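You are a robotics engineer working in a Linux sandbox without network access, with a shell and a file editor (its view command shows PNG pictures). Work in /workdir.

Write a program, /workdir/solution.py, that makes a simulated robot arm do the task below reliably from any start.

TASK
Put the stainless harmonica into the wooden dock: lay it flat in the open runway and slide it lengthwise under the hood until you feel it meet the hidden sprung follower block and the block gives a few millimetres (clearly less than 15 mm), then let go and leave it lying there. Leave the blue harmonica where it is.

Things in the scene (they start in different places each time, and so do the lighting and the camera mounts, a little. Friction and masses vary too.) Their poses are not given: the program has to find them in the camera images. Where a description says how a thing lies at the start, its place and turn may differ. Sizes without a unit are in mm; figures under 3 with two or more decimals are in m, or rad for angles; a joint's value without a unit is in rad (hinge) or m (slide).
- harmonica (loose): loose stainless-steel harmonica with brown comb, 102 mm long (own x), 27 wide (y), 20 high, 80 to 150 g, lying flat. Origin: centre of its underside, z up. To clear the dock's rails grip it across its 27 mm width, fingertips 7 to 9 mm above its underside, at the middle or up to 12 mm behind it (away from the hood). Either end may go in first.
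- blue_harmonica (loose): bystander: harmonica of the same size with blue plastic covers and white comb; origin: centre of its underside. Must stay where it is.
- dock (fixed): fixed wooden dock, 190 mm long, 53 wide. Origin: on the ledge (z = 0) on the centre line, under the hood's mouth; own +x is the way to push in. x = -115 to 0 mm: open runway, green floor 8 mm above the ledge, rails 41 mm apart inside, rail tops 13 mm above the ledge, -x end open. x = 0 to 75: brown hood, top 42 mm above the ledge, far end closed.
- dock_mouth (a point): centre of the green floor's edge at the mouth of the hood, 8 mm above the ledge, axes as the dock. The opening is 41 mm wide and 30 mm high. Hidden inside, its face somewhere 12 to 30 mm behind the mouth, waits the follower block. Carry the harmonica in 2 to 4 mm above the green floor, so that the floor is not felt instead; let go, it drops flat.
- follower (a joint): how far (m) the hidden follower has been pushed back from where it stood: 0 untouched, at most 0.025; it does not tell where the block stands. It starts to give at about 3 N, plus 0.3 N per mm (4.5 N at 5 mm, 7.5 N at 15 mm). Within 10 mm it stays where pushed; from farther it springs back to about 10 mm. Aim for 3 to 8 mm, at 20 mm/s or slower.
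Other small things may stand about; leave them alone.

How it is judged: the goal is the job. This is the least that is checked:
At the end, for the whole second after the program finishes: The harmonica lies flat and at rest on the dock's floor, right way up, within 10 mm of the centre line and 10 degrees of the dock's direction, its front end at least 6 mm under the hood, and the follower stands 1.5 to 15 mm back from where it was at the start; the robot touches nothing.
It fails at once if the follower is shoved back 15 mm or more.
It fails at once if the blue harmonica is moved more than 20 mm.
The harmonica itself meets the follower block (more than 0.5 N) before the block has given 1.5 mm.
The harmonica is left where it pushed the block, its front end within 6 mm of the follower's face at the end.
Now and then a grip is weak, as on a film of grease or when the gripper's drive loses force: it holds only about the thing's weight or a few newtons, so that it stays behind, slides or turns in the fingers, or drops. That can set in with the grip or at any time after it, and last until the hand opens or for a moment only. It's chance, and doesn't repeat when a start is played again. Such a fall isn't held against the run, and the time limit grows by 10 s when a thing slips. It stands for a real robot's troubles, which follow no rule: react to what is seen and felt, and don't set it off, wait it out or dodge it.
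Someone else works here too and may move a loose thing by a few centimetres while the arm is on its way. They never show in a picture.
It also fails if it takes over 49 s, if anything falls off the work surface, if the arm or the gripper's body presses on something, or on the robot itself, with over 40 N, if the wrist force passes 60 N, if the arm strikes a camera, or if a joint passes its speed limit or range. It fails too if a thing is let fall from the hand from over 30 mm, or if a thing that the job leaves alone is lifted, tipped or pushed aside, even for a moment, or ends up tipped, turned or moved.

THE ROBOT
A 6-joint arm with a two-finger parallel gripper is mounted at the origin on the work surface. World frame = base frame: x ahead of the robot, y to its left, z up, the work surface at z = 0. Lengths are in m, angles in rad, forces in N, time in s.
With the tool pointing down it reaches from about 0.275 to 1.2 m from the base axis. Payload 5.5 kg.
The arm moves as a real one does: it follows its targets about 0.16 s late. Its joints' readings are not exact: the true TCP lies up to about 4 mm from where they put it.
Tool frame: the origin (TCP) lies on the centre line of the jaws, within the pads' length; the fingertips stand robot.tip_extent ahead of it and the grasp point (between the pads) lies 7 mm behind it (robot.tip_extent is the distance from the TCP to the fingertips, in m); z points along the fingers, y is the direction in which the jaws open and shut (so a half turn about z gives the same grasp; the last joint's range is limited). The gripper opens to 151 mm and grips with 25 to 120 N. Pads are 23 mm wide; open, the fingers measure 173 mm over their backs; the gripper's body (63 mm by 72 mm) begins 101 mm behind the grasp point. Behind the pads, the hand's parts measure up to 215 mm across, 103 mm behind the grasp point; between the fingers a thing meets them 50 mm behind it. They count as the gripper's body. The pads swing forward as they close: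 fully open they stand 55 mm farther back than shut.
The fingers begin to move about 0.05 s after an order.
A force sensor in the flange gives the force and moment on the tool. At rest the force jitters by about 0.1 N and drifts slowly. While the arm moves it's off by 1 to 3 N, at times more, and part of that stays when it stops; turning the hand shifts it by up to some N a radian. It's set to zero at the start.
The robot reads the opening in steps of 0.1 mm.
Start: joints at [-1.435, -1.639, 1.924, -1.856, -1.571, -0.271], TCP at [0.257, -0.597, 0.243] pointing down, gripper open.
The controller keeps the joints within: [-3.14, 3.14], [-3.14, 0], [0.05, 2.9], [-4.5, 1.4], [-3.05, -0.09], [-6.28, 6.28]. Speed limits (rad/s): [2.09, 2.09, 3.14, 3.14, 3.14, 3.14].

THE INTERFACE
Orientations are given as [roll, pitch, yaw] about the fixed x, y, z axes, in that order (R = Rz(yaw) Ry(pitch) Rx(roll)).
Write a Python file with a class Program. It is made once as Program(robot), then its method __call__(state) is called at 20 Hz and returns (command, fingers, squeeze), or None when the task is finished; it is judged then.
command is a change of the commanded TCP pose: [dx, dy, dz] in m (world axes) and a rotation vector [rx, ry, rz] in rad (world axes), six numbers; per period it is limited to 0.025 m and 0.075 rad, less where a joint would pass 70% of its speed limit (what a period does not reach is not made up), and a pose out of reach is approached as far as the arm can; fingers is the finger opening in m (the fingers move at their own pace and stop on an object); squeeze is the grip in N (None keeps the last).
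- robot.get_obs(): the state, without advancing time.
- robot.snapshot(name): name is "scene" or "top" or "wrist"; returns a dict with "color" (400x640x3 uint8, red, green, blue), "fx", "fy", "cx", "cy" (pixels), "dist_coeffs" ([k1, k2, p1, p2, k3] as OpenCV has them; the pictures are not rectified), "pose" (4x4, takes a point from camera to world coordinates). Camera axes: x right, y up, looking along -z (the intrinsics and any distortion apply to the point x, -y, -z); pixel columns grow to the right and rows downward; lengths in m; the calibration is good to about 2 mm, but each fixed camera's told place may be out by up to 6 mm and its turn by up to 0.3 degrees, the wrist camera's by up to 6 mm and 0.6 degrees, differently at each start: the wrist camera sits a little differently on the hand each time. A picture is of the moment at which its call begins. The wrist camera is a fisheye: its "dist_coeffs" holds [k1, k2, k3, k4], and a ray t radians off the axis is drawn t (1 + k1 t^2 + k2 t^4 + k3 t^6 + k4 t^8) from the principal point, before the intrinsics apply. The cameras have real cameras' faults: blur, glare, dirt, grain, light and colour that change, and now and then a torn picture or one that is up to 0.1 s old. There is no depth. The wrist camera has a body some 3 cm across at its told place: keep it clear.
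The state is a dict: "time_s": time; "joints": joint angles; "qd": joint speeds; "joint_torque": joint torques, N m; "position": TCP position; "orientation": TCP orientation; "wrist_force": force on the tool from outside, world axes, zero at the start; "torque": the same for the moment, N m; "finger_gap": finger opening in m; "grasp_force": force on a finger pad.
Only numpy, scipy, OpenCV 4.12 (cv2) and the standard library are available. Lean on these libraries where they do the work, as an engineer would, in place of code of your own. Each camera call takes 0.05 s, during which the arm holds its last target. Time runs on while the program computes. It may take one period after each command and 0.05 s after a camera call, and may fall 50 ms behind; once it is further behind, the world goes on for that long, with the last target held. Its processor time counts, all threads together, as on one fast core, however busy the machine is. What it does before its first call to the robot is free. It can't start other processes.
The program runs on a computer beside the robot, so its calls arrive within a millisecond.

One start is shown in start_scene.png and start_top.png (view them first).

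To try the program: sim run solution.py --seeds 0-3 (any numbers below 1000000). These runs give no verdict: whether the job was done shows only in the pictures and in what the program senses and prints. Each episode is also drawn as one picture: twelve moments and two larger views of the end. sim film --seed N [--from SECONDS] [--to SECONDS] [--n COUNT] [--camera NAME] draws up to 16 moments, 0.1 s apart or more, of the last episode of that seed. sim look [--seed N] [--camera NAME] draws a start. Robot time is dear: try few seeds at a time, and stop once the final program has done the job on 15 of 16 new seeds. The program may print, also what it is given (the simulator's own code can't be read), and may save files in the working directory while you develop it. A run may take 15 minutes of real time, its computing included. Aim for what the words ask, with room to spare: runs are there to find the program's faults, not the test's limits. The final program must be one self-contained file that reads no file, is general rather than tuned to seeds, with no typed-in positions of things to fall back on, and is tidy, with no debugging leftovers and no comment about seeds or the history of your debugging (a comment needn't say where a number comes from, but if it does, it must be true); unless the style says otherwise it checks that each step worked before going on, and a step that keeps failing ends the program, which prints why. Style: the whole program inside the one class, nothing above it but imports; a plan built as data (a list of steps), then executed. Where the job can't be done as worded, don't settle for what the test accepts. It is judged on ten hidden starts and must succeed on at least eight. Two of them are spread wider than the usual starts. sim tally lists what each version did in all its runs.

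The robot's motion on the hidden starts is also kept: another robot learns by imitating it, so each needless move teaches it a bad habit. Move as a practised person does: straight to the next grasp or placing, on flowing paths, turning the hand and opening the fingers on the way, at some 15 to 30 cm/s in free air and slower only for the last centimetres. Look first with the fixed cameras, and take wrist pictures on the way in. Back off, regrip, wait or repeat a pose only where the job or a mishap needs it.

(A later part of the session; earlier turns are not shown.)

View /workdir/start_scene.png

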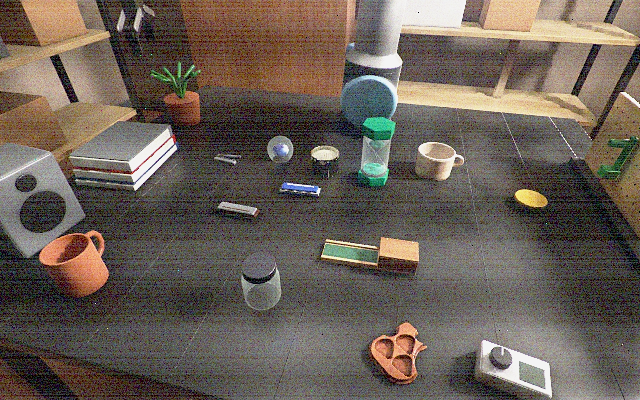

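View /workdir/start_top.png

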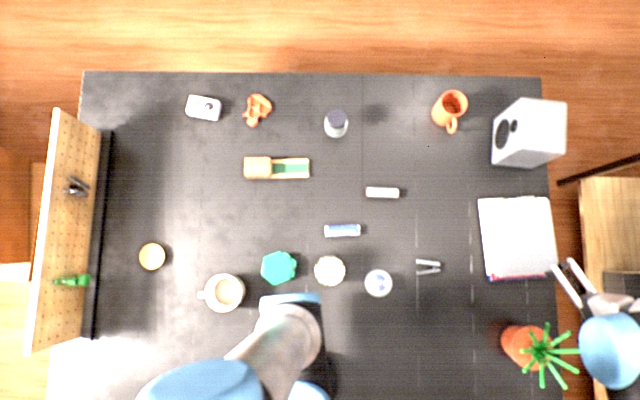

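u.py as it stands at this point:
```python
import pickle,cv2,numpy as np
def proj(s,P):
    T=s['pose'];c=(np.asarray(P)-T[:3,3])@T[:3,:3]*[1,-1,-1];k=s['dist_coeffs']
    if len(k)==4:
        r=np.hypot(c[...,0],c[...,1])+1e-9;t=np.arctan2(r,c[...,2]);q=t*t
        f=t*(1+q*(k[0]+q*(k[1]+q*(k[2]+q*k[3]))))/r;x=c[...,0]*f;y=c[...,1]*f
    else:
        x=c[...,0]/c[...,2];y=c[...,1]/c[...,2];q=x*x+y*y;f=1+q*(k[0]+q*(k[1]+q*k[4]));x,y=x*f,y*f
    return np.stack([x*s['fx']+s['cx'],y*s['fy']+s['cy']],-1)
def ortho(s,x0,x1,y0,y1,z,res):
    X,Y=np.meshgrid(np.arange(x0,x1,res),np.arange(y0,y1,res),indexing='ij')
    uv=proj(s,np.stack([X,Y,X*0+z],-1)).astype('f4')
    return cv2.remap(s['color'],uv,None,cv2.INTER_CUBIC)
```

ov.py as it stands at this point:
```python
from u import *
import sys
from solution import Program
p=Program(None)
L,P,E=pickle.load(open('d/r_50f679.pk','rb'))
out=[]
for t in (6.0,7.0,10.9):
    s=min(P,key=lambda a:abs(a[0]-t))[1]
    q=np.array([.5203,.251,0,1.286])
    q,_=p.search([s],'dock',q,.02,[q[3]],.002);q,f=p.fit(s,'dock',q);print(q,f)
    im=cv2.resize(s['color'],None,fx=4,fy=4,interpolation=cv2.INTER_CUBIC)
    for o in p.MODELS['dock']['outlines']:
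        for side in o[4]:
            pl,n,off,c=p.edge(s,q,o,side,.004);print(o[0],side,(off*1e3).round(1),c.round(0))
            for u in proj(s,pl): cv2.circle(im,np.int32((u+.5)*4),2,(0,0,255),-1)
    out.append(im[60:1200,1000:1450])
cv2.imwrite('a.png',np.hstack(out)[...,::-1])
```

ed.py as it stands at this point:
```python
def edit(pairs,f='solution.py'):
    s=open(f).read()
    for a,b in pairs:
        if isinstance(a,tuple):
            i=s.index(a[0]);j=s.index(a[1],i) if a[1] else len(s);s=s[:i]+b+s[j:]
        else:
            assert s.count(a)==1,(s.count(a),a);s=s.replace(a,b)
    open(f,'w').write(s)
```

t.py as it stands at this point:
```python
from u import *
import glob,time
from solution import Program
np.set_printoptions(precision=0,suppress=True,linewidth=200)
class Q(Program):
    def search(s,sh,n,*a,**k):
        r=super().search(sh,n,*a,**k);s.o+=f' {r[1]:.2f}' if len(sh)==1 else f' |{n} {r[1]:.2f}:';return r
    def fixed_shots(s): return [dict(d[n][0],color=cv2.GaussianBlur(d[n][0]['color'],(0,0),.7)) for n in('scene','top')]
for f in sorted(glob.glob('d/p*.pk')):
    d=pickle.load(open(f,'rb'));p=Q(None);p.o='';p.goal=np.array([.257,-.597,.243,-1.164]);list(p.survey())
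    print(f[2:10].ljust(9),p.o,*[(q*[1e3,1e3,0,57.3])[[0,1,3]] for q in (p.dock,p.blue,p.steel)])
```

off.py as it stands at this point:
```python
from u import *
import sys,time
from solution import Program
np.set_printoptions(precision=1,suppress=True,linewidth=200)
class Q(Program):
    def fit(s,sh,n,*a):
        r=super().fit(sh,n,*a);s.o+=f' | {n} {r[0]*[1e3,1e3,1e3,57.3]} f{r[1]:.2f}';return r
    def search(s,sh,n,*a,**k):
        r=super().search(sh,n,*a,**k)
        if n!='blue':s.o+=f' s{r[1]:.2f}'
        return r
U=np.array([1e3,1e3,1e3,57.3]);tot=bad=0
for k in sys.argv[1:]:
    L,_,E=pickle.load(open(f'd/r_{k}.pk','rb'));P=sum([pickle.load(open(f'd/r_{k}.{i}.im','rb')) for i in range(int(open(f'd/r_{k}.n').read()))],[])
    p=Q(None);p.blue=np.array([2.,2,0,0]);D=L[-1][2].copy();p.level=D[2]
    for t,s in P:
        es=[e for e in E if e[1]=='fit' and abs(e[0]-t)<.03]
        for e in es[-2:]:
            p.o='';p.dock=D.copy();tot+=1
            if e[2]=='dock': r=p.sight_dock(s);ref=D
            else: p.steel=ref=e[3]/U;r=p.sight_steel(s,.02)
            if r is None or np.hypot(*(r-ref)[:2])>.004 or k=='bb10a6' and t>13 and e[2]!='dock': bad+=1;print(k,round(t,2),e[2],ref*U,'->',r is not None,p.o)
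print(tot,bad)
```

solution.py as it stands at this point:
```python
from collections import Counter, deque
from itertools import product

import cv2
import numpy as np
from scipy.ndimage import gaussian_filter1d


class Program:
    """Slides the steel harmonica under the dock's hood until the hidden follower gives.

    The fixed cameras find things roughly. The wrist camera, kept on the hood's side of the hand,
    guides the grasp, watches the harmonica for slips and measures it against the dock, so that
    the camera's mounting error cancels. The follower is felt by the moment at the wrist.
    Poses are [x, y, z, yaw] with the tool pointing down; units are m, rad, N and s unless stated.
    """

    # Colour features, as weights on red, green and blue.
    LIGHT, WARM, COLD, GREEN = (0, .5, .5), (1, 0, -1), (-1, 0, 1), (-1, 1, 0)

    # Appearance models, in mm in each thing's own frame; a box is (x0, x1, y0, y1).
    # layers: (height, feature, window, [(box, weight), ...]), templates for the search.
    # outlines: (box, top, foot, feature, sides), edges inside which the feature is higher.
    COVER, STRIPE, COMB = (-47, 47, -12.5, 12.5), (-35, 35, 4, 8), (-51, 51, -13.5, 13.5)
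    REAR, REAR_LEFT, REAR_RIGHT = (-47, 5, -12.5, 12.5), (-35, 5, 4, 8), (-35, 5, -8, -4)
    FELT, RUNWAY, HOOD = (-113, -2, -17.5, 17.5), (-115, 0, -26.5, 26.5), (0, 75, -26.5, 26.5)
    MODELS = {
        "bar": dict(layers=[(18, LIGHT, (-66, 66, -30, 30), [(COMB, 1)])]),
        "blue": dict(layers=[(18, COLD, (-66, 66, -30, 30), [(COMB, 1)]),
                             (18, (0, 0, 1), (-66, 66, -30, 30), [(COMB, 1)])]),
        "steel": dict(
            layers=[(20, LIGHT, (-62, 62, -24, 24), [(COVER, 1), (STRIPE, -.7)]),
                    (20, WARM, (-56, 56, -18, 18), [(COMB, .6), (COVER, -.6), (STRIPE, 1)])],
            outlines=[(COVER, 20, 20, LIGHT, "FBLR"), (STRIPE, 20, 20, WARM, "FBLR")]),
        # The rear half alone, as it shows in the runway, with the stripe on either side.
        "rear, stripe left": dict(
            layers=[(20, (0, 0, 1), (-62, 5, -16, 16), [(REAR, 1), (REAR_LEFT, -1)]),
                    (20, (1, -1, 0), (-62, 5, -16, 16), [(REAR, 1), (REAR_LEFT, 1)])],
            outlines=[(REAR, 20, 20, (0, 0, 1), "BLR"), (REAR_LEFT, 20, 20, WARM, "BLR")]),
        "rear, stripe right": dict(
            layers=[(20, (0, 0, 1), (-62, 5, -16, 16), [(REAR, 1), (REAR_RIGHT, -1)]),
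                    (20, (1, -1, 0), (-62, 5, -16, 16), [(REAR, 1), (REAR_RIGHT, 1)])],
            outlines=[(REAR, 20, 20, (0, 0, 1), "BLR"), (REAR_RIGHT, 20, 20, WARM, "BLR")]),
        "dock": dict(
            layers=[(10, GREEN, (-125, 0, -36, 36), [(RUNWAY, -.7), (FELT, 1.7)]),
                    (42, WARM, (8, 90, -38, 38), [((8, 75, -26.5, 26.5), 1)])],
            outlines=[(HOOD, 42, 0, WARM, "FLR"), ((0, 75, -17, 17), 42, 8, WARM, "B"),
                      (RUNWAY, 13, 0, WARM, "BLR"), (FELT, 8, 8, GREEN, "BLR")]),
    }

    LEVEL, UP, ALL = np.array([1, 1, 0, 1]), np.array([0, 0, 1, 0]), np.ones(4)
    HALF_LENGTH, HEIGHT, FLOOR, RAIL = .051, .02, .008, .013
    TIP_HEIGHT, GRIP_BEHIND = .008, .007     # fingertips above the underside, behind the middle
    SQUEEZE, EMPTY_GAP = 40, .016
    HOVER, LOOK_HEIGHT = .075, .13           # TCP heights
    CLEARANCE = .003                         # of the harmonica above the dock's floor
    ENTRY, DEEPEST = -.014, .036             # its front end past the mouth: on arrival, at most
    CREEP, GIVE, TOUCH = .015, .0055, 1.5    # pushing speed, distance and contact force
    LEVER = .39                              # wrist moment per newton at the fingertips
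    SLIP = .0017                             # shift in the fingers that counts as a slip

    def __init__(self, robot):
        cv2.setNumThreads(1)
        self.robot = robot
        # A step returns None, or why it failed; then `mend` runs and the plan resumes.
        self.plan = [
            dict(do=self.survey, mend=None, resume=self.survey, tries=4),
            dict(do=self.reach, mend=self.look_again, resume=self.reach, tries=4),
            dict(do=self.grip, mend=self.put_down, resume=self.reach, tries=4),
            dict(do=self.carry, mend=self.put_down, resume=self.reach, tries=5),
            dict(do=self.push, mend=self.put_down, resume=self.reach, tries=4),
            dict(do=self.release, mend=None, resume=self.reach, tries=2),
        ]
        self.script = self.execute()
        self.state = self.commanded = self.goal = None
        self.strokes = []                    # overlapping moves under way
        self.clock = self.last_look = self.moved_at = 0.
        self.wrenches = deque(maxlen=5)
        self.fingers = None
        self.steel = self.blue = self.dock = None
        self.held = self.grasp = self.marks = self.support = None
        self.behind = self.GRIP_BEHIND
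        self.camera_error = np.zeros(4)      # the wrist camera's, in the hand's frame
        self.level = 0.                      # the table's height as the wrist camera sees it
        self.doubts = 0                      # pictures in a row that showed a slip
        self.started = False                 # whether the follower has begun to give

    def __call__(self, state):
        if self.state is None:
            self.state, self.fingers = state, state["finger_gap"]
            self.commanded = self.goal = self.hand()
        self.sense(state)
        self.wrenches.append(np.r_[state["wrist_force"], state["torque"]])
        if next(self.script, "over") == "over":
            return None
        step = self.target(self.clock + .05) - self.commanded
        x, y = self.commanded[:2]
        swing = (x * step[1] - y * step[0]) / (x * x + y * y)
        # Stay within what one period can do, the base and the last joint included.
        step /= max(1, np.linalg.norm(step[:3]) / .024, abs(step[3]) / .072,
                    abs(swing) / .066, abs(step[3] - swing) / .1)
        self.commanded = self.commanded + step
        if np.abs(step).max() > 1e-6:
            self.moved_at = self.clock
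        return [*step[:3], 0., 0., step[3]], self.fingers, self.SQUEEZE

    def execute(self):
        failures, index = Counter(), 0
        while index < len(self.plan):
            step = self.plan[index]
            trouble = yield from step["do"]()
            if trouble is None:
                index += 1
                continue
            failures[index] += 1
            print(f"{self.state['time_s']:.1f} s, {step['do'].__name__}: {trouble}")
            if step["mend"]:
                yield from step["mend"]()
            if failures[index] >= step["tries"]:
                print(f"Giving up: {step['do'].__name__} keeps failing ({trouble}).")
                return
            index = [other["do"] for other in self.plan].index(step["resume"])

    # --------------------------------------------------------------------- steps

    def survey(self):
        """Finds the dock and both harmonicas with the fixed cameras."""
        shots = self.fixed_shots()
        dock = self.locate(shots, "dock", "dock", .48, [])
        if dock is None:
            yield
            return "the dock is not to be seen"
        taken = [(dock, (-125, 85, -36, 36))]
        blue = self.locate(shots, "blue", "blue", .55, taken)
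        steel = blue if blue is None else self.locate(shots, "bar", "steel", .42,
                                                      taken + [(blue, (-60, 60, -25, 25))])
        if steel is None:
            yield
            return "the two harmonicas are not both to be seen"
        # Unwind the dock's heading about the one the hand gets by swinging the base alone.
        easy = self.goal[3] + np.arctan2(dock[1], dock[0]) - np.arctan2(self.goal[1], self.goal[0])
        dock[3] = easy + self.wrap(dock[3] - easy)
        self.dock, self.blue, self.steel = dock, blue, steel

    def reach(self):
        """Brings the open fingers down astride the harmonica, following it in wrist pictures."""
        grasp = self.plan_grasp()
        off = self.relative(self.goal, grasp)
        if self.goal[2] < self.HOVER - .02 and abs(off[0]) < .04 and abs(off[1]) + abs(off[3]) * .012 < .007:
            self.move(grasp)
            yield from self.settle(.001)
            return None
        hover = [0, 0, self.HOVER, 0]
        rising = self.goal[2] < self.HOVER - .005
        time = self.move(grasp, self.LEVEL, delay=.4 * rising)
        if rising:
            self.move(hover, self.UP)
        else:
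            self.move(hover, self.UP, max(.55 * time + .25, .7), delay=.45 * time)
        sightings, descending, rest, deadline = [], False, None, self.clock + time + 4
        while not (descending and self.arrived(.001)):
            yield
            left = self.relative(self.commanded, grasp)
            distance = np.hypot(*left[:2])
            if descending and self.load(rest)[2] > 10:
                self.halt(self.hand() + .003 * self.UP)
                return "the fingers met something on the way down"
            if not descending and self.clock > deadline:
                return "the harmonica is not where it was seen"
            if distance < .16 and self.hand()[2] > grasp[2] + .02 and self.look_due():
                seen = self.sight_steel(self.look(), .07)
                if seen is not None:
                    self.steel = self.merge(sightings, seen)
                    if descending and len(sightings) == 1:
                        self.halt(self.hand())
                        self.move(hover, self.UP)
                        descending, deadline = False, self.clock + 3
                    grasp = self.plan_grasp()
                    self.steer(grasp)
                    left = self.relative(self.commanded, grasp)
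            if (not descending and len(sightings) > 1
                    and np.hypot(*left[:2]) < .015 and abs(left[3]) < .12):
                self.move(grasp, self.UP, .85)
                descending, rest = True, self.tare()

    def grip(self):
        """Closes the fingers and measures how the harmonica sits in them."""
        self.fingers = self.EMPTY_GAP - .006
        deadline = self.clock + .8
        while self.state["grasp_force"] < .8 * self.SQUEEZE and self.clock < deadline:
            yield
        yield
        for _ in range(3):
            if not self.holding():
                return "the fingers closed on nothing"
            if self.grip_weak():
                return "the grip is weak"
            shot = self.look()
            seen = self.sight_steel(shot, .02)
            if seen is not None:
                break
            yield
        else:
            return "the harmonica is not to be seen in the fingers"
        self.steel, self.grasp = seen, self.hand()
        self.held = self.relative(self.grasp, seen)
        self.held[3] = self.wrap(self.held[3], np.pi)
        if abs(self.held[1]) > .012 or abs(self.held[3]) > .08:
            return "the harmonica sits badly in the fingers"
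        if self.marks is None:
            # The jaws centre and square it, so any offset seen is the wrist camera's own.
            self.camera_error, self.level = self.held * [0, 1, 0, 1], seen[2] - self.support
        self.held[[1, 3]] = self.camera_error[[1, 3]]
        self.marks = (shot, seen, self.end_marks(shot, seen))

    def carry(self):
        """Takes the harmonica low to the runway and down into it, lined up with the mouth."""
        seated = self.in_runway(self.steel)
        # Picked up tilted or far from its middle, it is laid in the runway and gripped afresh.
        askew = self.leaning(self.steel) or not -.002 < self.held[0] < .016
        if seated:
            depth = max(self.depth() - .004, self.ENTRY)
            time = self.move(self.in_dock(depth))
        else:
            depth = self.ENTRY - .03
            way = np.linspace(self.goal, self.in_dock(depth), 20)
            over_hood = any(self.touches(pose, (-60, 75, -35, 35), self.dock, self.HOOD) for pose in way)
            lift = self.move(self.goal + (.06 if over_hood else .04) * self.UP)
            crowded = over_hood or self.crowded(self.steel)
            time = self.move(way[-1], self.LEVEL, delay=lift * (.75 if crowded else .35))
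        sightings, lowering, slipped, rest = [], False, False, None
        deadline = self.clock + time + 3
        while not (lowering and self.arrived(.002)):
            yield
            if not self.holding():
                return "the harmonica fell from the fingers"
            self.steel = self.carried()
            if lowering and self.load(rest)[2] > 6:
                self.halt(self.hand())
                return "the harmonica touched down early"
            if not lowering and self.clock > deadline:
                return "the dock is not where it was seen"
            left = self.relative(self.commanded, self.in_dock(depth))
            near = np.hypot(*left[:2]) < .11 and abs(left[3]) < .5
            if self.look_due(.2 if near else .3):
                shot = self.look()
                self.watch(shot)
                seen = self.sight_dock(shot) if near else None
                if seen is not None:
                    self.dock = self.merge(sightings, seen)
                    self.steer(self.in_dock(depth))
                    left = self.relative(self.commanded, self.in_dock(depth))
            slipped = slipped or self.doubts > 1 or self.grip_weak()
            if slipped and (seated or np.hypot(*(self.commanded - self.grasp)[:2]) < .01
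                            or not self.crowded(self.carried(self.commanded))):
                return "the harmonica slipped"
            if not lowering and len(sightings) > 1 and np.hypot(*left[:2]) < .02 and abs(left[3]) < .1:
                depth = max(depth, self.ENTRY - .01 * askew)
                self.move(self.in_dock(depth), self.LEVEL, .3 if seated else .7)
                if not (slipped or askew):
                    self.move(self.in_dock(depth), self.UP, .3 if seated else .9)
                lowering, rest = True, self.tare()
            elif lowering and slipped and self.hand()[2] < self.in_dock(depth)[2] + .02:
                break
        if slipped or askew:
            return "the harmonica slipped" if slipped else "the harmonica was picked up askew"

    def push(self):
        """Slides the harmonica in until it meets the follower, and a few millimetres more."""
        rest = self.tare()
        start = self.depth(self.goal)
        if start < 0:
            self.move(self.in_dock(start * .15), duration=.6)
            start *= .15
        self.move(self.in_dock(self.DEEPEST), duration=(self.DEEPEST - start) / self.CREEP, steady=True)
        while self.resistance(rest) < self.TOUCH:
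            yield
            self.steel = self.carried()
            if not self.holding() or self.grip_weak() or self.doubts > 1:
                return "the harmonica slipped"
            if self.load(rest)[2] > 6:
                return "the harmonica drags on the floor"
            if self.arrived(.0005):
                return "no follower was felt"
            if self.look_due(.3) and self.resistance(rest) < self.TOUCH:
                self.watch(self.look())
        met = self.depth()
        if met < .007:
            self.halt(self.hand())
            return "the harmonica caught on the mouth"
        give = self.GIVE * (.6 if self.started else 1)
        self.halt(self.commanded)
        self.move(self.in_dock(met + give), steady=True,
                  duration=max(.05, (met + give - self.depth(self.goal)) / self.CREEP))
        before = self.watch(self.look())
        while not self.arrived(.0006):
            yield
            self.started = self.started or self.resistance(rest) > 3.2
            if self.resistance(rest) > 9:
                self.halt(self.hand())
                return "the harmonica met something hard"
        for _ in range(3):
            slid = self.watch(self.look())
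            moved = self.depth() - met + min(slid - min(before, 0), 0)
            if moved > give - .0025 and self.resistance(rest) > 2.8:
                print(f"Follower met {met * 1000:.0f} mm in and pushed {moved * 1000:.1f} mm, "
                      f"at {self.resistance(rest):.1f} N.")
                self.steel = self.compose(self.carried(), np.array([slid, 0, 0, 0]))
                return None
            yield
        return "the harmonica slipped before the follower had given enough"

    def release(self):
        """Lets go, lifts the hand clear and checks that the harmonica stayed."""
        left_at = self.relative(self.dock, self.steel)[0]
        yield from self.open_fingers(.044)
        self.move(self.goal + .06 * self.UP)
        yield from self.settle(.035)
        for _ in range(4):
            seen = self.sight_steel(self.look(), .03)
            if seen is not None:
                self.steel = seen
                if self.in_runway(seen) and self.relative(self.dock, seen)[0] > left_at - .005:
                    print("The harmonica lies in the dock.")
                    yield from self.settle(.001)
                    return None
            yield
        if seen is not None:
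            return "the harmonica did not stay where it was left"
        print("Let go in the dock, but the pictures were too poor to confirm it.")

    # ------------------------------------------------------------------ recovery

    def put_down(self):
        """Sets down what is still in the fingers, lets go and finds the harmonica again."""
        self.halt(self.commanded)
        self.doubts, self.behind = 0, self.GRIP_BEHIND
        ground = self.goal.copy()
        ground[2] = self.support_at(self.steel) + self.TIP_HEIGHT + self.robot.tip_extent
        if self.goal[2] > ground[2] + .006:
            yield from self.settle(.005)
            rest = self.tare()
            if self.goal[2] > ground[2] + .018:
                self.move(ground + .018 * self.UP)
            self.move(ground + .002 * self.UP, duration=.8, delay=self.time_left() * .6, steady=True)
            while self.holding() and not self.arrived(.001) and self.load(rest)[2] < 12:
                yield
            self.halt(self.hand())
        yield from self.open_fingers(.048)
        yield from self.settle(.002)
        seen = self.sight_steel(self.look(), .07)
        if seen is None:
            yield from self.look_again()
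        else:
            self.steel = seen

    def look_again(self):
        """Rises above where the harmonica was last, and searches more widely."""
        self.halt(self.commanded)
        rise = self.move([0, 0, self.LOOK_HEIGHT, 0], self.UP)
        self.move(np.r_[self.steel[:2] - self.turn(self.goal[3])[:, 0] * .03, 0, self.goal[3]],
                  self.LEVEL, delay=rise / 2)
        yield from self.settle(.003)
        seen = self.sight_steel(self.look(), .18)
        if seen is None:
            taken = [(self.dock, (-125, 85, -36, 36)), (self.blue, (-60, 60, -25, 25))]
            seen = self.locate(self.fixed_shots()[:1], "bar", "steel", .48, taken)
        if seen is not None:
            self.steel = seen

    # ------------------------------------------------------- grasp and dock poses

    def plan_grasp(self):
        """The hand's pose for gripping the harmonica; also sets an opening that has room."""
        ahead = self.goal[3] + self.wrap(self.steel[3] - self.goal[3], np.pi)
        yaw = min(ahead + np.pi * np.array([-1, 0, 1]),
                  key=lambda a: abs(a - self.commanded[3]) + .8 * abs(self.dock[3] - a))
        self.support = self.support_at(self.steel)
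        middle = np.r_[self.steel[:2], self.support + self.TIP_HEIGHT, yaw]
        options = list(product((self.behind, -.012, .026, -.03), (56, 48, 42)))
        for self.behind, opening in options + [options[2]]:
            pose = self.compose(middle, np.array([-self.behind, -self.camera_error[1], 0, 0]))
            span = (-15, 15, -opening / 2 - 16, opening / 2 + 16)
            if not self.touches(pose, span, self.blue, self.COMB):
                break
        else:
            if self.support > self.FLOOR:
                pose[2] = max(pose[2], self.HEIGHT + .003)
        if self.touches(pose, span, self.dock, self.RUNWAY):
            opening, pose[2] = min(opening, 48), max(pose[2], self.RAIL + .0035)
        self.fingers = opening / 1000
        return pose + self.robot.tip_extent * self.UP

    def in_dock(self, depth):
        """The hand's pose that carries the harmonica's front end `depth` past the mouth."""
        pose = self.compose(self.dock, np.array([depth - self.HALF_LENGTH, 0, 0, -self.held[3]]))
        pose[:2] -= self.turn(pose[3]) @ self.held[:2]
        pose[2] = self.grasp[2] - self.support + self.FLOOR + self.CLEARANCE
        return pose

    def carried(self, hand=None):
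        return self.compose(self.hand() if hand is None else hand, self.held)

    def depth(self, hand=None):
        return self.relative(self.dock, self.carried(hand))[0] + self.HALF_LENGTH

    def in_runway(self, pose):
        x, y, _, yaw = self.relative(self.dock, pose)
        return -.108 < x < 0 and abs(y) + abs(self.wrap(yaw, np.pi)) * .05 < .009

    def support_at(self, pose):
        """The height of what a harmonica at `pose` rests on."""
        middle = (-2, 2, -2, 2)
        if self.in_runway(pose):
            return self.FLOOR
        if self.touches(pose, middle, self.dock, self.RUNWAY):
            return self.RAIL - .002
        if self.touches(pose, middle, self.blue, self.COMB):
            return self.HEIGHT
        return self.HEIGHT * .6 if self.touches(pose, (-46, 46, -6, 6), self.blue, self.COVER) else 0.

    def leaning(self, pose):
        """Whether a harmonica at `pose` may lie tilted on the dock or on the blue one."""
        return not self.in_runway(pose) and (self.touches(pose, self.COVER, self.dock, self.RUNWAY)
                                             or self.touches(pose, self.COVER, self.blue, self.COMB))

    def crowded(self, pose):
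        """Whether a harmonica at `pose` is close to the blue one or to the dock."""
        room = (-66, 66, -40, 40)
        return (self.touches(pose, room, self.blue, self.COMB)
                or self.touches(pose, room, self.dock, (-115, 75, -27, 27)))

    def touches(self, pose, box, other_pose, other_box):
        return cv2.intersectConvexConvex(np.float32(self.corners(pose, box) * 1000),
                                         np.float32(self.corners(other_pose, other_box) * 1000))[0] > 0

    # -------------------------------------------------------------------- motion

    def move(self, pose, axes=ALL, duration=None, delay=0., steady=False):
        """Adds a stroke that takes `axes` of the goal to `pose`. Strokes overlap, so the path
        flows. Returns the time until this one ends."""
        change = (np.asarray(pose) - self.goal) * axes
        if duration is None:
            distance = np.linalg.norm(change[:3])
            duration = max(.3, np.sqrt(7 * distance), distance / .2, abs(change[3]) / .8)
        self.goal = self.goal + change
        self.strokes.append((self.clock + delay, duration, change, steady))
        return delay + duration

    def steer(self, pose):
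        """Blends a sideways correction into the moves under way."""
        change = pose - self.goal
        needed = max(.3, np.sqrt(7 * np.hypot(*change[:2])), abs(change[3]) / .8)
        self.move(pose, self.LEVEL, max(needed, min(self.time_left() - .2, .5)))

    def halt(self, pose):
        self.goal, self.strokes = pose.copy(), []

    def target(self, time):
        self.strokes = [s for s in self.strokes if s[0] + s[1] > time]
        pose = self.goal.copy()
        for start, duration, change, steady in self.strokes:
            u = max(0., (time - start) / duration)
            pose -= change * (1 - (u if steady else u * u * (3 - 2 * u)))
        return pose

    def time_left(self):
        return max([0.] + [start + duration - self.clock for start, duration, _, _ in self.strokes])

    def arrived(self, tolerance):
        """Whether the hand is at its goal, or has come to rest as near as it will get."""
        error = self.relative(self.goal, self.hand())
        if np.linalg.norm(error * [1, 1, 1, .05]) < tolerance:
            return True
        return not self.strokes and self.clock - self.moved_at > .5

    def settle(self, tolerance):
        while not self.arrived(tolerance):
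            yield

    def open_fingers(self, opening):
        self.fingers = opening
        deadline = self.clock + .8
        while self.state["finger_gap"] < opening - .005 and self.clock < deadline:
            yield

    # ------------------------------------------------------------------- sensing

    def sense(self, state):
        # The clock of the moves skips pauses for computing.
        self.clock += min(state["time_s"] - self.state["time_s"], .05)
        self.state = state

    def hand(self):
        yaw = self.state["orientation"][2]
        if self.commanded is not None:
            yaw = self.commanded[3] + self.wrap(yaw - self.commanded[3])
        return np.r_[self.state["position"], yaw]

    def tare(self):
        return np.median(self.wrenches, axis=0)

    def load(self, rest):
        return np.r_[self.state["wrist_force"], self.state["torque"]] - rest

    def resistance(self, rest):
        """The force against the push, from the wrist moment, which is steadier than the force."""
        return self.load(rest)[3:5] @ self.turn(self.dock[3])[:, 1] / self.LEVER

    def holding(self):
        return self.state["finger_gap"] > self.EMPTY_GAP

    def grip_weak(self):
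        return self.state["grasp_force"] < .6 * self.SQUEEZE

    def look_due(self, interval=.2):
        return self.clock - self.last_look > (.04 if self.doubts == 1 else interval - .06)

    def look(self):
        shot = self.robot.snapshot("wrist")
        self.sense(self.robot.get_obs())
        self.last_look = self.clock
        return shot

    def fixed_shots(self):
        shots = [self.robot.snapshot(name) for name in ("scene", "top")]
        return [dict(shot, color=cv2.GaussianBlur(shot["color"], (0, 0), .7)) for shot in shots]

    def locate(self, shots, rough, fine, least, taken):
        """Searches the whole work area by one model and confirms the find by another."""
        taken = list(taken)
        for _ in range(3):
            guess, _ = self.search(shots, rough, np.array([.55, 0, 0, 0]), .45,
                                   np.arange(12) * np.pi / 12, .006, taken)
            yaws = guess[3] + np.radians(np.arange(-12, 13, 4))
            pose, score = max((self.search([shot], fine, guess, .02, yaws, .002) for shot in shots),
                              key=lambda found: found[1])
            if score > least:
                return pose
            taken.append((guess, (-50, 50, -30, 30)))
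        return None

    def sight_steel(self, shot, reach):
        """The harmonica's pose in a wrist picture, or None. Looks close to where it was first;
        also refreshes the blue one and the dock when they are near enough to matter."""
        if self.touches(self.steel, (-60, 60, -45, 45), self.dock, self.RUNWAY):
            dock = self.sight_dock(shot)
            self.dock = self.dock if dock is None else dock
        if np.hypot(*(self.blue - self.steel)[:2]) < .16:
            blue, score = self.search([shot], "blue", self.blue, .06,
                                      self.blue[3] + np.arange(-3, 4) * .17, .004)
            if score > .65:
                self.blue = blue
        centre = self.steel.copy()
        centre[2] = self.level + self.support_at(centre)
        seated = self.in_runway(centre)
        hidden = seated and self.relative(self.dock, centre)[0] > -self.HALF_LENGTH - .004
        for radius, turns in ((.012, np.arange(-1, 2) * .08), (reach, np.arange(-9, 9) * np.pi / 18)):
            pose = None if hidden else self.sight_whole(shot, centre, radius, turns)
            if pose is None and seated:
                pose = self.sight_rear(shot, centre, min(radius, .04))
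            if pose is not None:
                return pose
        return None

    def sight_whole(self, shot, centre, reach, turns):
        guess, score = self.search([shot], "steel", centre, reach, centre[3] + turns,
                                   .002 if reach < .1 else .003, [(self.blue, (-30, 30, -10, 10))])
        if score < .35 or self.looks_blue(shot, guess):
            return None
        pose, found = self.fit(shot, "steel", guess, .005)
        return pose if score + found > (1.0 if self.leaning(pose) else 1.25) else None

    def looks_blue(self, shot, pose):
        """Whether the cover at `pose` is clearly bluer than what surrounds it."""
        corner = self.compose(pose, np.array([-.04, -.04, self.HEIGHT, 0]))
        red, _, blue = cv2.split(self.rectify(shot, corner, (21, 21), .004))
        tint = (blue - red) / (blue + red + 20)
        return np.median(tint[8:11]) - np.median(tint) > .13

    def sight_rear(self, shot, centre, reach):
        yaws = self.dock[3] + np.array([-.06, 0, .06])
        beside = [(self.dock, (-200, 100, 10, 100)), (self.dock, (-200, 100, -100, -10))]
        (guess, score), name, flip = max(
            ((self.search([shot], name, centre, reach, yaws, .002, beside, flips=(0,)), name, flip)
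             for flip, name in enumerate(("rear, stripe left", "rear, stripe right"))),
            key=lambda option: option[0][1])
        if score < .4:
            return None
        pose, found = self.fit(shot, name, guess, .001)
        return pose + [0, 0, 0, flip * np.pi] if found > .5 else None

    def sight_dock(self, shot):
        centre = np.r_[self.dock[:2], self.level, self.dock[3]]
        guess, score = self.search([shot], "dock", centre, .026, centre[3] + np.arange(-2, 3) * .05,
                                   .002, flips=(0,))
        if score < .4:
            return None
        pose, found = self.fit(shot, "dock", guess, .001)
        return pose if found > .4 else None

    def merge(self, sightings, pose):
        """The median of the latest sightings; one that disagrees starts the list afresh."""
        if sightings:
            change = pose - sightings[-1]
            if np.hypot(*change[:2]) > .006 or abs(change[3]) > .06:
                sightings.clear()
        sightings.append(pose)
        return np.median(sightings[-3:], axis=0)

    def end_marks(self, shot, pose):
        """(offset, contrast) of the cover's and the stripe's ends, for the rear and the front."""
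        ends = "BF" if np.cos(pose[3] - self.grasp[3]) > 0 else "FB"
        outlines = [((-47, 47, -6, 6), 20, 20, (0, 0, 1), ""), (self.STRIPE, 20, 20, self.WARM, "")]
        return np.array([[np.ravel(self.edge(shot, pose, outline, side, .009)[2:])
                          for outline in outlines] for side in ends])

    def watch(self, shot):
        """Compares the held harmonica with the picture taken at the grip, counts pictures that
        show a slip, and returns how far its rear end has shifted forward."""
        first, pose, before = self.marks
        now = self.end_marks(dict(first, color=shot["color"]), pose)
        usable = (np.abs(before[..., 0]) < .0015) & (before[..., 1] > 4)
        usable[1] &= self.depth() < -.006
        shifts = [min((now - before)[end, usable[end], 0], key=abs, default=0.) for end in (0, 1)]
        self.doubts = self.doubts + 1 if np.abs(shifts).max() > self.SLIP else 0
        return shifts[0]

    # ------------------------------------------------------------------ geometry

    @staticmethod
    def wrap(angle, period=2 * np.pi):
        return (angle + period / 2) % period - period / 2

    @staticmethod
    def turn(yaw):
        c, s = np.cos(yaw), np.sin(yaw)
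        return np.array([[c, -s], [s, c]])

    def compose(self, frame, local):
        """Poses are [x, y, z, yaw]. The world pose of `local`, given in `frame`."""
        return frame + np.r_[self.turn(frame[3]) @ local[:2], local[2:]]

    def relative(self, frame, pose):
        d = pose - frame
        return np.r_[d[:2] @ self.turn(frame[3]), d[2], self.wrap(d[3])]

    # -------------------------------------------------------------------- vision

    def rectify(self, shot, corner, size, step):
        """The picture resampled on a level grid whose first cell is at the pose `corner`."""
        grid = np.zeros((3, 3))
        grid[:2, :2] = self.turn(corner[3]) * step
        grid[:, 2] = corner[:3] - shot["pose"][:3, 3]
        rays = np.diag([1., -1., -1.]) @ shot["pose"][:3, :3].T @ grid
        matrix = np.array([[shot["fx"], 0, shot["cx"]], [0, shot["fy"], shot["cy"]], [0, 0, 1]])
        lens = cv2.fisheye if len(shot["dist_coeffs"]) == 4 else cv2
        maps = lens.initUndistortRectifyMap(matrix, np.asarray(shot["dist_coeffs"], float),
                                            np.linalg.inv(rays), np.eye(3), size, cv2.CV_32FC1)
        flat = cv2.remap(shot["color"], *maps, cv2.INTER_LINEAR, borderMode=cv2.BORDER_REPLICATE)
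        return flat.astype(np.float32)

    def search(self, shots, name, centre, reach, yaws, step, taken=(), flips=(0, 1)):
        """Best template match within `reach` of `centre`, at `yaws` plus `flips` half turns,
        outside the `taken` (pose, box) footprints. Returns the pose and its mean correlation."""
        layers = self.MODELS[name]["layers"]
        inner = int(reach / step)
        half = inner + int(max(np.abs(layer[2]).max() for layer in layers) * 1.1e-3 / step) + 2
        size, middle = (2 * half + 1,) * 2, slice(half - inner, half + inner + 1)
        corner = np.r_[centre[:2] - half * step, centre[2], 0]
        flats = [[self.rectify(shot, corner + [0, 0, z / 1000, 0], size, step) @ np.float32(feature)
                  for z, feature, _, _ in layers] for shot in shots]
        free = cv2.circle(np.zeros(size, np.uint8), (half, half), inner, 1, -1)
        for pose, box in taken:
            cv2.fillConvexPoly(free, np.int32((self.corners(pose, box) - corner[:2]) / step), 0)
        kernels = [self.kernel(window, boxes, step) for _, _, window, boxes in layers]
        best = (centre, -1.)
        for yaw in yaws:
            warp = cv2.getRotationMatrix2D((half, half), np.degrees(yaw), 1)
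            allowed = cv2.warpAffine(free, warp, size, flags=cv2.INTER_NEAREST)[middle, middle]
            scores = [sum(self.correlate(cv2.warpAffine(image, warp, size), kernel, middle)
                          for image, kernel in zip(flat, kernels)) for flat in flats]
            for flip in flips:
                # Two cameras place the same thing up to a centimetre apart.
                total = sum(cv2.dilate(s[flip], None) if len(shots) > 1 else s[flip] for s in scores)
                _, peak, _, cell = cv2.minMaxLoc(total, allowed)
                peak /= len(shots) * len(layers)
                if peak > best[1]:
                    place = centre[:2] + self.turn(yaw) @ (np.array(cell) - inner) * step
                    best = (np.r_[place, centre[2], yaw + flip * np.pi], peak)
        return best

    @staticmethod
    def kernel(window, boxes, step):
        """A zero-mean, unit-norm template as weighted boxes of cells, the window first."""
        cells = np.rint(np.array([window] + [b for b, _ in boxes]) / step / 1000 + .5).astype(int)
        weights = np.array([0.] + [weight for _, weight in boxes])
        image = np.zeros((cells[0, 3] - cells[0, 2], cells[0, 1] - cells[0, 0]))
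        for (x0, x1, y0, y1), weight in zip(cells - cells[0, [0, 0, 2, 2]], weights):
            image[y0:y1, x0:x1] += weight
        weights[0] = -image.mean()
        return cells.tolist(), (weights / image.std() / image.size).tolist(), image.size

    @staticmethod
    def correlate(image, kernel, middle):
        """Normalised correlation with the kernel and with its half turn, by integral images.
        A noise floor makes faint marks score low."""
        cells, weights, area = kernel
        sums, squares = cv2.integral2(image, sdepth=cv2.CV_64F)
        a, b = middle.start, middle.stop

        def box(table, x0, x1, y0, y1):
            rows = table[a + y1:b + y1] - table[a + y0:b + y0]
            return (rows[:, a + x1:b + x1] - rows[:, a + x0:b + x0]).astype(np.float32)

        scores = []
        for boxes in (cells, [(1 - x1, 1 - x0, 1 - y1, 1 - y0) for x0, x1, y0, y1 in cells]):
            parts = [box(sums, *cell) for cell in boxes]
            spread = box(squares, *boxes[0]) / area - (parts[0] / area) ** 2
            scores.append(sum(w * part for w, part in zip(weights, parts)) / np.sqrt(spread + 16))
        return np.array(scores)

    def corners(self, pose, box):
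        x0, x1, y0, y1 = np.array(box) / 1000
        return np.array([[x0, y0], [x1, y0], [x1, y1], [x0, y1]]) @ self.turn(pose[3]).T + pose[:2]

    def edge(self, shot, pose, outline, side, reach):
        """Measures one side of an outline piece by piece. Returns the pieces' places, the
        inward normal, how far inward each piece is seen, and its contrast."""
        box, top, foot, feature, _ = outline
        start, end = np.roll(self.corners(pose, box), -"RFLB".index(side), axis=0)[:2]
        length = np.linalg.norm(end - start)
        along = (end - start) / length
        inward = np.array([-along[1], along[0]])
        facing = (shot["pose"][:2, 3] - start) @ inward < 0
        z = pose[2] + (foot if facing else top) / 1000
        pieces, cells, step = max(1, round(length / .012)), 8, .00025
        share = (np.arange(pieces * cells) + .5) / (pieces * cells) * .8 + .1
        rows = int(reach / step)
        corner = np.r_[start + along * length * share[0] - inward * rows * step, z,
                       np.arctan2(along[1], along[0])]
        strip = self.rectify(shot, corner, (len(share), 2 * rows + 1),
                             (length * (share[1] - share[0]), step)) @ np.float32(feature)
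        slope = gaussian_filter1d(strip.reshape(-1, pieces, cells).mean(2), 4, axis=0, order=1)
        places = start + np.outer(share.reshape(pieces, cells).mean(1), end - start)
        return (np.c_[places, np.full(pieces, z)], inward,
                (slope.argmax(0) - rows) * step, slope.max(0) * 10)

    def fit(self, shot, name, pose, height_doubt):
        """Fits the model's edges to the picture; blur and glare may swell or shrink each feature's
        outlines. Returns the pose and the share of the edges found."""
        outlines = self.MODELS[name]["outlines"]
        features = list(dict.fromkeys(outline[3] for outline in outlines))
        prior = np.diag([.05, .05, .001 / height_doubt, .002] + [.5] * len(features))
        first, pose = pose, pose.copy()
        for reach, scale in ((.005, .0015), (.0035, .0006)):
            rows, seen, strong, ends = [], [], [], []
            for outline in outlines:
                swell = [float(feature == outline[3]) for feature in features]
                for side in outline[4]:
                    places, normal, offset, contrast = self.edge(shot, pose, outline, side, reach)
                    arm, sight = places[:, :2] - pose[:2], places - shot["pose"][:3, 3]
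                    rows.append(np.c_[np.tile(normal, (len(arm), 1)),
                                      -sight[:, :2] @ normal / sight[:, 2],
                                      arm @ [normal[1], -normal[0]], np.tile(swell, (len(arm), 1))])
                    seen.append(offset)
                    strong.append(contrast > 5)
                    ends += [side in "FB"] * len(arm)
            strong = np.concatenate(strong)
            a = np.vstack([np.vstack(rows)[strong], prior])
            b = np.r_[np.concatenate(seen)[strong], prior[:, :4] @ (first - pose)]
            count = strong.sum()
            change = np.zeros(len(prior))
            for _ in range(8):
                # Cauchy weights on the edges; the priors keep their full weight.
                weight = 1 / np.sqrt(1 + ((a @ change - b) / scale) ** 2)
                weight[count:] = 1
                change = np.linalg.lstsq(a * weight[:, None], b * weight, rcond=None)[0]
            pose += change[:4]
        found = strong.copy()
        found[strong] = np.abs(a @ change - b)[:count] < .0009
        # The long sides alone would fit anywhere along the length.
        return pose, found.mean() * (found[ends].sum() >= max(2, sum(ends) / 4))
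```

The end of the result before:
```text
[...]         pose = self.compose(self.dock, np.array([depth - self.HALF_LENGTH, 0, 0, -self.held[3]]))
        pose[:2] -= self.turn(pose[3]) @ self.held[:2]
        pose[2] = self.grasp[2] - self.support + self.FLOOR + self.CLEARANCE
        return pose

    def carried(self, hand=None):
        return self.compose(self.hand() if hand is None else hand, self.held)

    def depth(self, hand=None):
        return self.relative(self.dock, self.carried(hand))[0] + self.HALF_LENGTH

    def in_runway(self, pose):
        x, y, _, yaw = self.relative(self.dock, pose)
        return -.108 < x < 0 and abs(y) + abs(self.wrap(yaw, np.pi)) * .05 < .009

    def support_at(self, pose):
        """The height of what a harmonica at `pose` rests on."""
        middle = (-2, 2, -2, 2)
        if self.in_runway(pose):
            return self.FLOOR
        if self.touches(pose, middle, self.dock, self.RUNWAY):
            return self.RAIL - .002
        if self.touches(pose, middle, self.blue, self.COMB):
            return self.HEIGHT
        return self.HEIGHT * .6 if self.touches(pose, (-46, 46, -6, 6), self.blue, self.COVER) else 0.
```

```bash
cd /workdir; cat > ov.py <<'E'
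from u import *
from solution import Program
p=Program(None);out=[]
for k,ts in (('2d3c23',(5.9,8.9,9.6)),('bb10a6',(9.75,))):
    L,_,E=pickle.load(open(f'd/r_{k}.pk','rb'));P=sum([pickle.load(open(f'd/r_{k}.{i}.im','rb')) for i in range(int(open(f'd/r_{k}.n').read()))],[])
    D=L[-1][2]
    for t in ts:
        s=min(P,key=lambda a:abs(a[0]-t))[1]
        r=[p.rectify(s,p.compose(D,np.array([-.16,-.06,z,0])),(280,120),.001) for z in (.01,.042)]
        a=np.hstack(r+[np.dstack([128+2*(r[0]@np.float32(p.GREEN))]*3)]).clip(0,255).astype('u1')
        for o in (0,280,560): cv2.rectangle(a,(o+45,33),(o+160,87),(255,0,255));cv2.rectangle(a,(o+160,33),(o+235,87),(0,255,255))
        out.append(a); print(p.fit(s,'dock',D,.001))
cv2.imwrite('a.png',cv2.resize(np.vstack(out)[...,::-1],None,fx=2,fy=2))
E
python3 ov.py
```

View /workdir/a.png

```text
(array([ 0.54379555,  0.29666685, -0.00344775,  1.34899002]), np.float64(0.734375))
(array([ 0.54508259,  0.29630015, -0.00347258,  1.33831023]), np.float64(0.796875))
(array([ 0.54446027,  0.29653873, -0.00341942,  1.34285019]), np.float64(0.8125))
(array([0.59054546, 0.21845171, 0.00149453, 1.40690479]), np.float64(0.71875))
```

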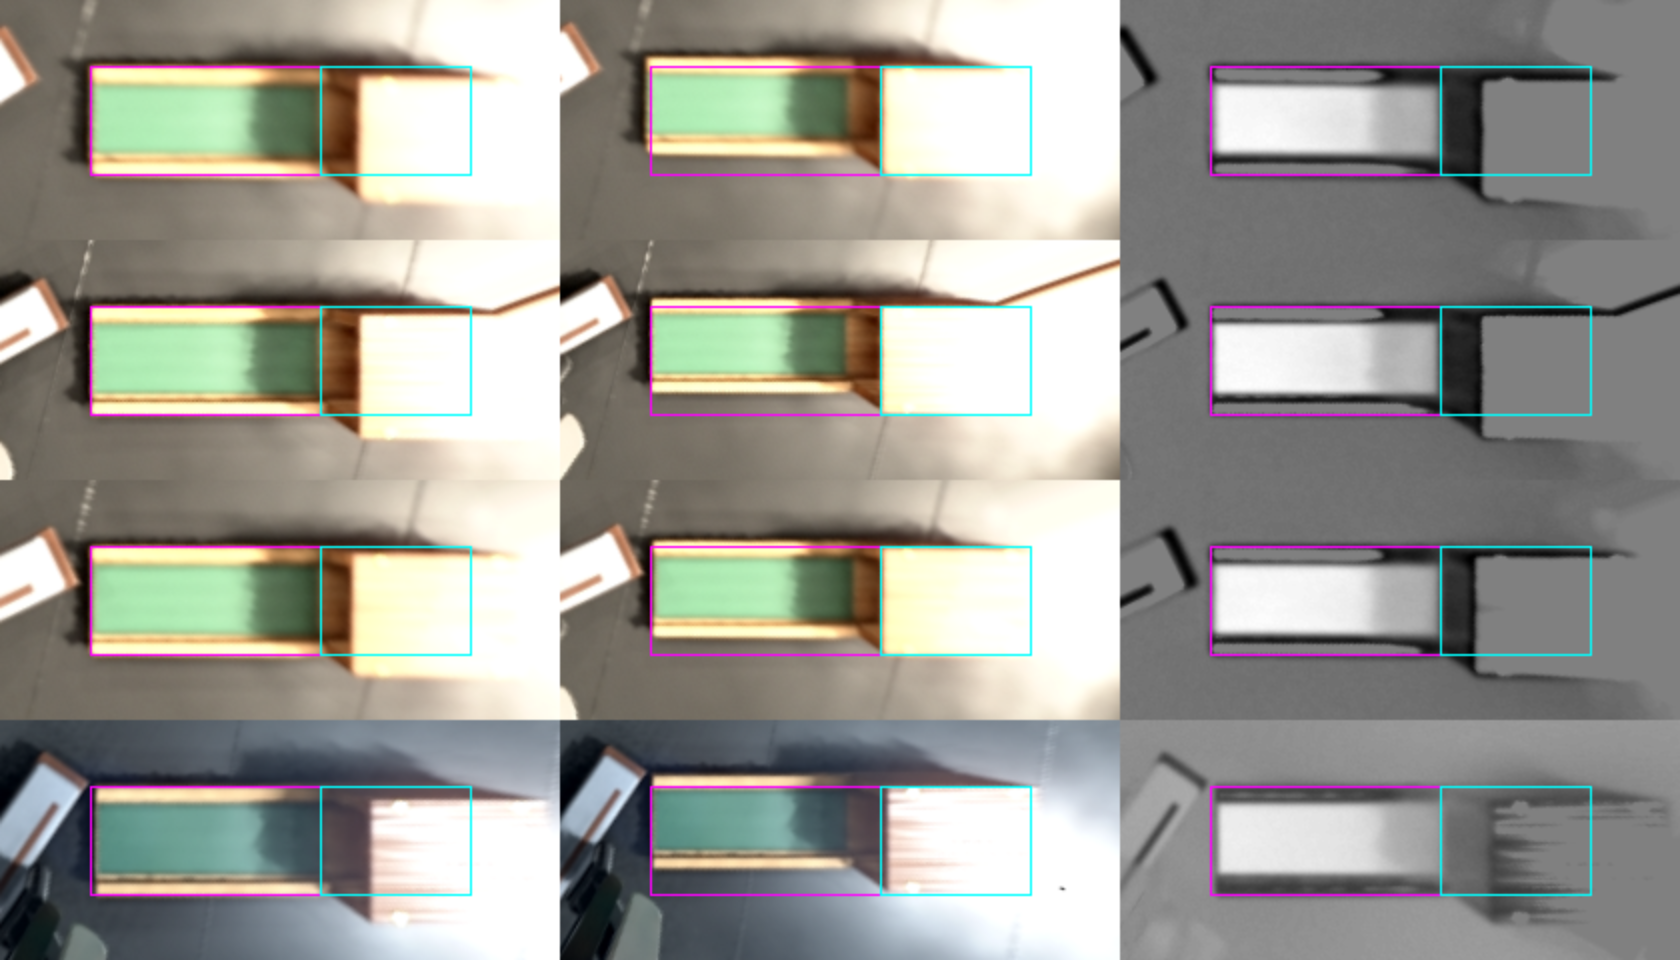

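```bash
cd /workdir; python3 - <<'E'
from ed import edit
edit([
(('        "dock": dict(','    LEVEL, UP'),'''        "runway": dict(layers=[(10, GREEN, (-130, 12, -36, 36), [(BASE, -.7), (FELT, 1.7)])]),
        "dock": dict(
            layers=[(10, GREEN, (-130, 12, -36, 36), [(BASE, -.7), (FELT, 1.7)]),
                    (42, WARM, (-10, 87, -38, 38), [(HOOD, 1)])],
            outlines=[(HOOD, 42, 0, WARM, "FLR"), ((0, 75, -17, 17), 42, None, RED, "B"),
                      (RUNWAY, 13, 0, WARM, "BLR"), (FELT, 8, 8, GREEN, "BLR"),
                      (FELT, 8, None, GREEN, "F")]),
    }

'''),
("    LIGHT, WARM, COLD, GREEN = (0, .5, .5), (1, 0, -1), (-1, 0, 1), (-1, 1, 0)\n","    LIGHT, WARM, COLD = (0, .5, .5), (1, 0, -1), (-1, 0, 1)\n    RED, GREEN, BLUE = (1, -1, 0), (-1, 1, 0), (0, 0, 1)\n"),
("    # outlines: (box, top, foot, feature, sides), edges inside which the feature is higher.\n","    # outlines: (box, top, foot, feature, sides), edges (Front, Back, Left, Right) inside which\n    # the feature is higher. A side that faces the camera shows its foot, or nothing if None.\n"),
("    MODELS = {\n","    BASE = (-115, 12, -26.5, 26.5)\n    MODELS = {\n"),
("        z = pose[2] + (foot if facing else top) / 1000\n","        if facing and foot is None:\n            return np.zeros((0, 3)), inward, np.zeros(0), np.zeros(0)\n        z = pose[2] + (foot if facing else top) / 1000\n"),
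(("    def sight_dock(","    def merge("),'''    def sight_dock(self, shot):
        """The dock's pose in a wrist picture, or None. The runway serves if glare hides the hood."""
        centre = np.r_[self.dock[:2], self.level, self.dock[3]]
        for name in ("dock", "runway"):
            guess, score = self.search([shot], name, centre, .026, centre[3] + np.arange(-2, 3) * .05,
                                       .002, flips=(0,))
            if score > .3:
                pose, found = self.fit(shot, "dock", guess, .001)
                if found > .4 and score + found > .95:
                    return pose
        return None

'''),
(("        for radius, turns in ((.012","            if pose is None and seated"),'''        for radius, turns, least in ((.012, np.arange(-1, 2) * .08, 1.25),
                                     (reach, np.arange(-9, 9) * np.pi / 18, 1.)):
            pose = None if hidden else self.sight_whole(shot, centre, radius, turns, least)
'''),
("centre, reach, turns):","centre, reach, turns, least):"),
("> (1.0 if self.leaning(pose) else 1.25) else","> least else"),
("-.014, .036 ","-.014, .04  "),
("near = np.hypot(*left[:2]) < .11","near = np.hypot(*left[:2]) < .13"),
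("        if self.goal[2] > ground[2] + .006:","        if self.holding() and self.goal[2] > ground[2] + .006:"),
(("        if self.goal[2] < self.HOVER - .02 and abs","        sightings, descending"),'''        low = self.goal[2] < self.HOVER - .02
        if low and abs(off[0]) < .04 and abs(off[1]) + abs(off[3]) * .012 < .007:
            self.move(grasp)
            yield from self.settle(.001)
            return None
        hover = self.HOVER * self.UP
        time = self.move(grasp, self.LEVEL, delay=.4 * low)
        if low:
            self.move(hover, self.UP)
        elif self.goal[2] > self.HOVER:
            self.move(hover, self.UP, max(.55 * time + .25, .7), delay=.45 * time)
'''),
("            distance = np.hypot(*left[:2])\n",""),
("            if distance < .16 and self.hand()[2] > grasp[2] + .02 and self.look_due():","            astride = descending and self.hand()[2] < grasp[2] + .02\n            if np.hypot(*left[:2]) < .16 and not astride and self.look_due():"),
("            guess, _ = self.search(shots, rough","            guess, likeness = self.search(shots, rough"),
("                                   np.arange(12) * np.pi / 12","                                          np.arange(12) * np.pi / 12"),
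("            if score > least:","            if score + max(likeness - .7, 0) > least:"),
])
s=open('solution.py').read()
s=s.replace("(18, (0, 0, 1),","(18, BLUE,").replace("(20, (0, 0, 1),","(20, BLUE,").replace("(20, (1, -1, 0),","(20, RED,").replace("(REAR, 20, 20, (0, 0, 1),","(REAR, 20, 20, BLUE,").replace('20, 20, (0, 0, 1), "")','20, 20, self.BLUE, "")')
open('solution.py','w').write(s)
E
OPENBLAS_NUM_THREADS=1 python3 off.py bb10a6 50f679 2d3c23 b3ad37 a571a5 af2b29 31f6d8 0f7f7d | cut -c1-220; python3 t.py | cut -c1-105 | awk '{print $1,$3,$4,$5,$(NF-5),$(NF-4)}' | paste - - | head -20;  python3 t.py | awk -F'|' '{print NF}' | sort | uniq -c
```

```text
bb10a6 13.25 rear, stripe left [577.5 143.6   9.   81.2] -> True  s0.82 | dock [589.5 216.8   1.2  81. ] f0.86 s0.58 | steel [577.7 144.    9.8  80.9] f0.94
bb10a6 13.95 rear, stripe left [581.1 163.2   8.9  81. ] -> False  s0.78 | dock [589.4 216.7   1.5  81. ] f0.73 s0.44 s0.15 | rear, stripe left [583.  175.2   9.4  81.1] f0.00 s0.44 s0.17 | rear, stripe left [583.  175.2
bb10a6 14.6 rear, stripe left [577.  139.8   9.   80.4] -> True  s0.83 | dock [589.5 216.7   1.5  81. ] f0.85 s0.59 | steel [577.3 139.9   9.4  80. ] f0.97
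bb10a6 15.3 rear, stripe left [577.3 139.7   8.9  80.9] -> True  s0.79 | dock [589.4 216.7   1.4  81.1] f0.77 s0.56 | steel [577.8 140.6  10.2  80.2] f0.88
bb10a6 18.45 rear, stripe left [584.9 188.2   8.9  81.3] -> True  s0.81 | dock [589.5 216.7   1.8  80.9] f0.84 s0.75 s0.49 | rear, stripe left [585.  188.4   9.4  81.3] f1.00
50f679 5.71 steel [528.  -30.7   0.9 229.4] -> False  s0.47 | steel [528.1 -30.9   1.1 229.7] f0.47 s0.46 | steel [528.5 -31.8   1.  232. ] f0.47
2d3c23 6.65 steel [521.6 139.4  -6.2  48.1] -> True  s0.85 | dock [546.  296.9  -3.7  75.9] f0.94 s0.52 | steel [511.2 128.   -5.7  47.7] f0.85
af2b29 5.05 dock [568.5 218.1   0.9 105.5] -> True  s0.77 | dock [567.  222.5   0.8 106. ] f0.77
af2b29 6.85 rear, stripe right [598.1 117.2   9.  102.3] -> True  s0.83 | dock [568.8 218.2   0.8 105.7] f0.73 s0.52 | steel [601.1 103.7   7.4 282.3] f0.79
0f7f7d 1.6 steel [ 592.9 -245.3    0.4  322.5] -> True  s0.54 | steel [ 584.4 -240.     2.2  322.7] f0.00 s0.66 | steel [ 576.3 -234.7    3.3  323.4] f0.88
0f7f7d 1.6 steel [ 573.7 -231.8    2.   323.4] -> False  s0.67 | steel [ 572.7 -232.4    3.8  323.4] f0.00 s0.67 | steel [ 572.7 -232.4    3.8  323.4] f0.00
245 11
p0.pk 0.60: 0.79 0.56 [581. 217.	p1.pk 0.71: 0.83 0.62 0.48 [512.
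p10.pk 0.57: 0.84 0.42 [526. 97.	p11.pk 0.61: 0.81 0.46 [416. 96.
p2.pk 0.61: 0.80 0.72 [605. 204.	p3.pk 0.55: 0.86 0.37 [541. 292.
p4.pk 0.69: 0.83 0.65 [579. 110.	p5.pk 0.72: 0.78 0.64 [484. 71.
p6.pk 0.66: 0.88 0.57 [512. 232.	p7.pk 0.58: 0.68 0.57 [555. 161.
p8.pk 0.70: 0.79 0.78 [629. 187.	p9.pk 0.65: 0.88 0.56 [591. 216.
p_014580 0.68: 0.67 0.85 0.60 [463.	p_0340d5 0.48: 0.82 0.32 [501. 135.
p_1b4ff8 0.63: 0.83 0.55 [627. 71.	p_285a08 0.63: 0.83 0.78 [513. 221.
p_293a0b 0.53: 0.78 0.47 [635. 181.	p_2ca80f 0.64: 0.85 0.57 [662. 149.
p_32bce5 0.55: 0.84 0.46 [691. 151.	p_3f6732 0.73: 0.87 0.62 [645. 260.
p_436f98 0.64: 0.74 0.82 [555. 217.	p_4e3111 0.61: 0.75 0.51 [498. 239.
p_6058b4 0.72: 0.81 0.80 [490. 64.	p_791f3e 0.67: 0.78 0.70 [492. 283.
p_7a32d4 0.53: 0.54 0.65 [686. 46.	p_7f55e7 0.67: 0.76 0.80 [539. 302.
p_7f9ad5 0.61: 0.79 0.62 [577. 264.	p_8db231 0.60: 0.87 0.55 [679. 91.
p_92f63c 0.50: 0.82 0.34 [409. 279.	p_b8acfa 0.79: 0.86 0.75 [570. 293.
p_c08b6d 0.72: 0.86 0.86 [475. 246.	p_dde319 0.66: 0.84 0.55 [490. 204.
p_f051ac 0.70: 0.88 0.59 [598. 78.	p_f227e8 0.62: 0.80 0.52 [528. 228.
p_f5198a 0.57: 0.85 0.52 [613. 101.	p_f71b45 0.76: 0.83 0.65 [447. 218.
p_f7a742 0.48: 0.83 0.26 [504. 261.	p_f9be49 0.72: 0.88 0.59 0.63 [608.
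p_fadc30 0.54: 0.87 0.39 [669. 253.	p_fe7de7 0.65: 0.83 0.56 [506. 256.
     40 4
```

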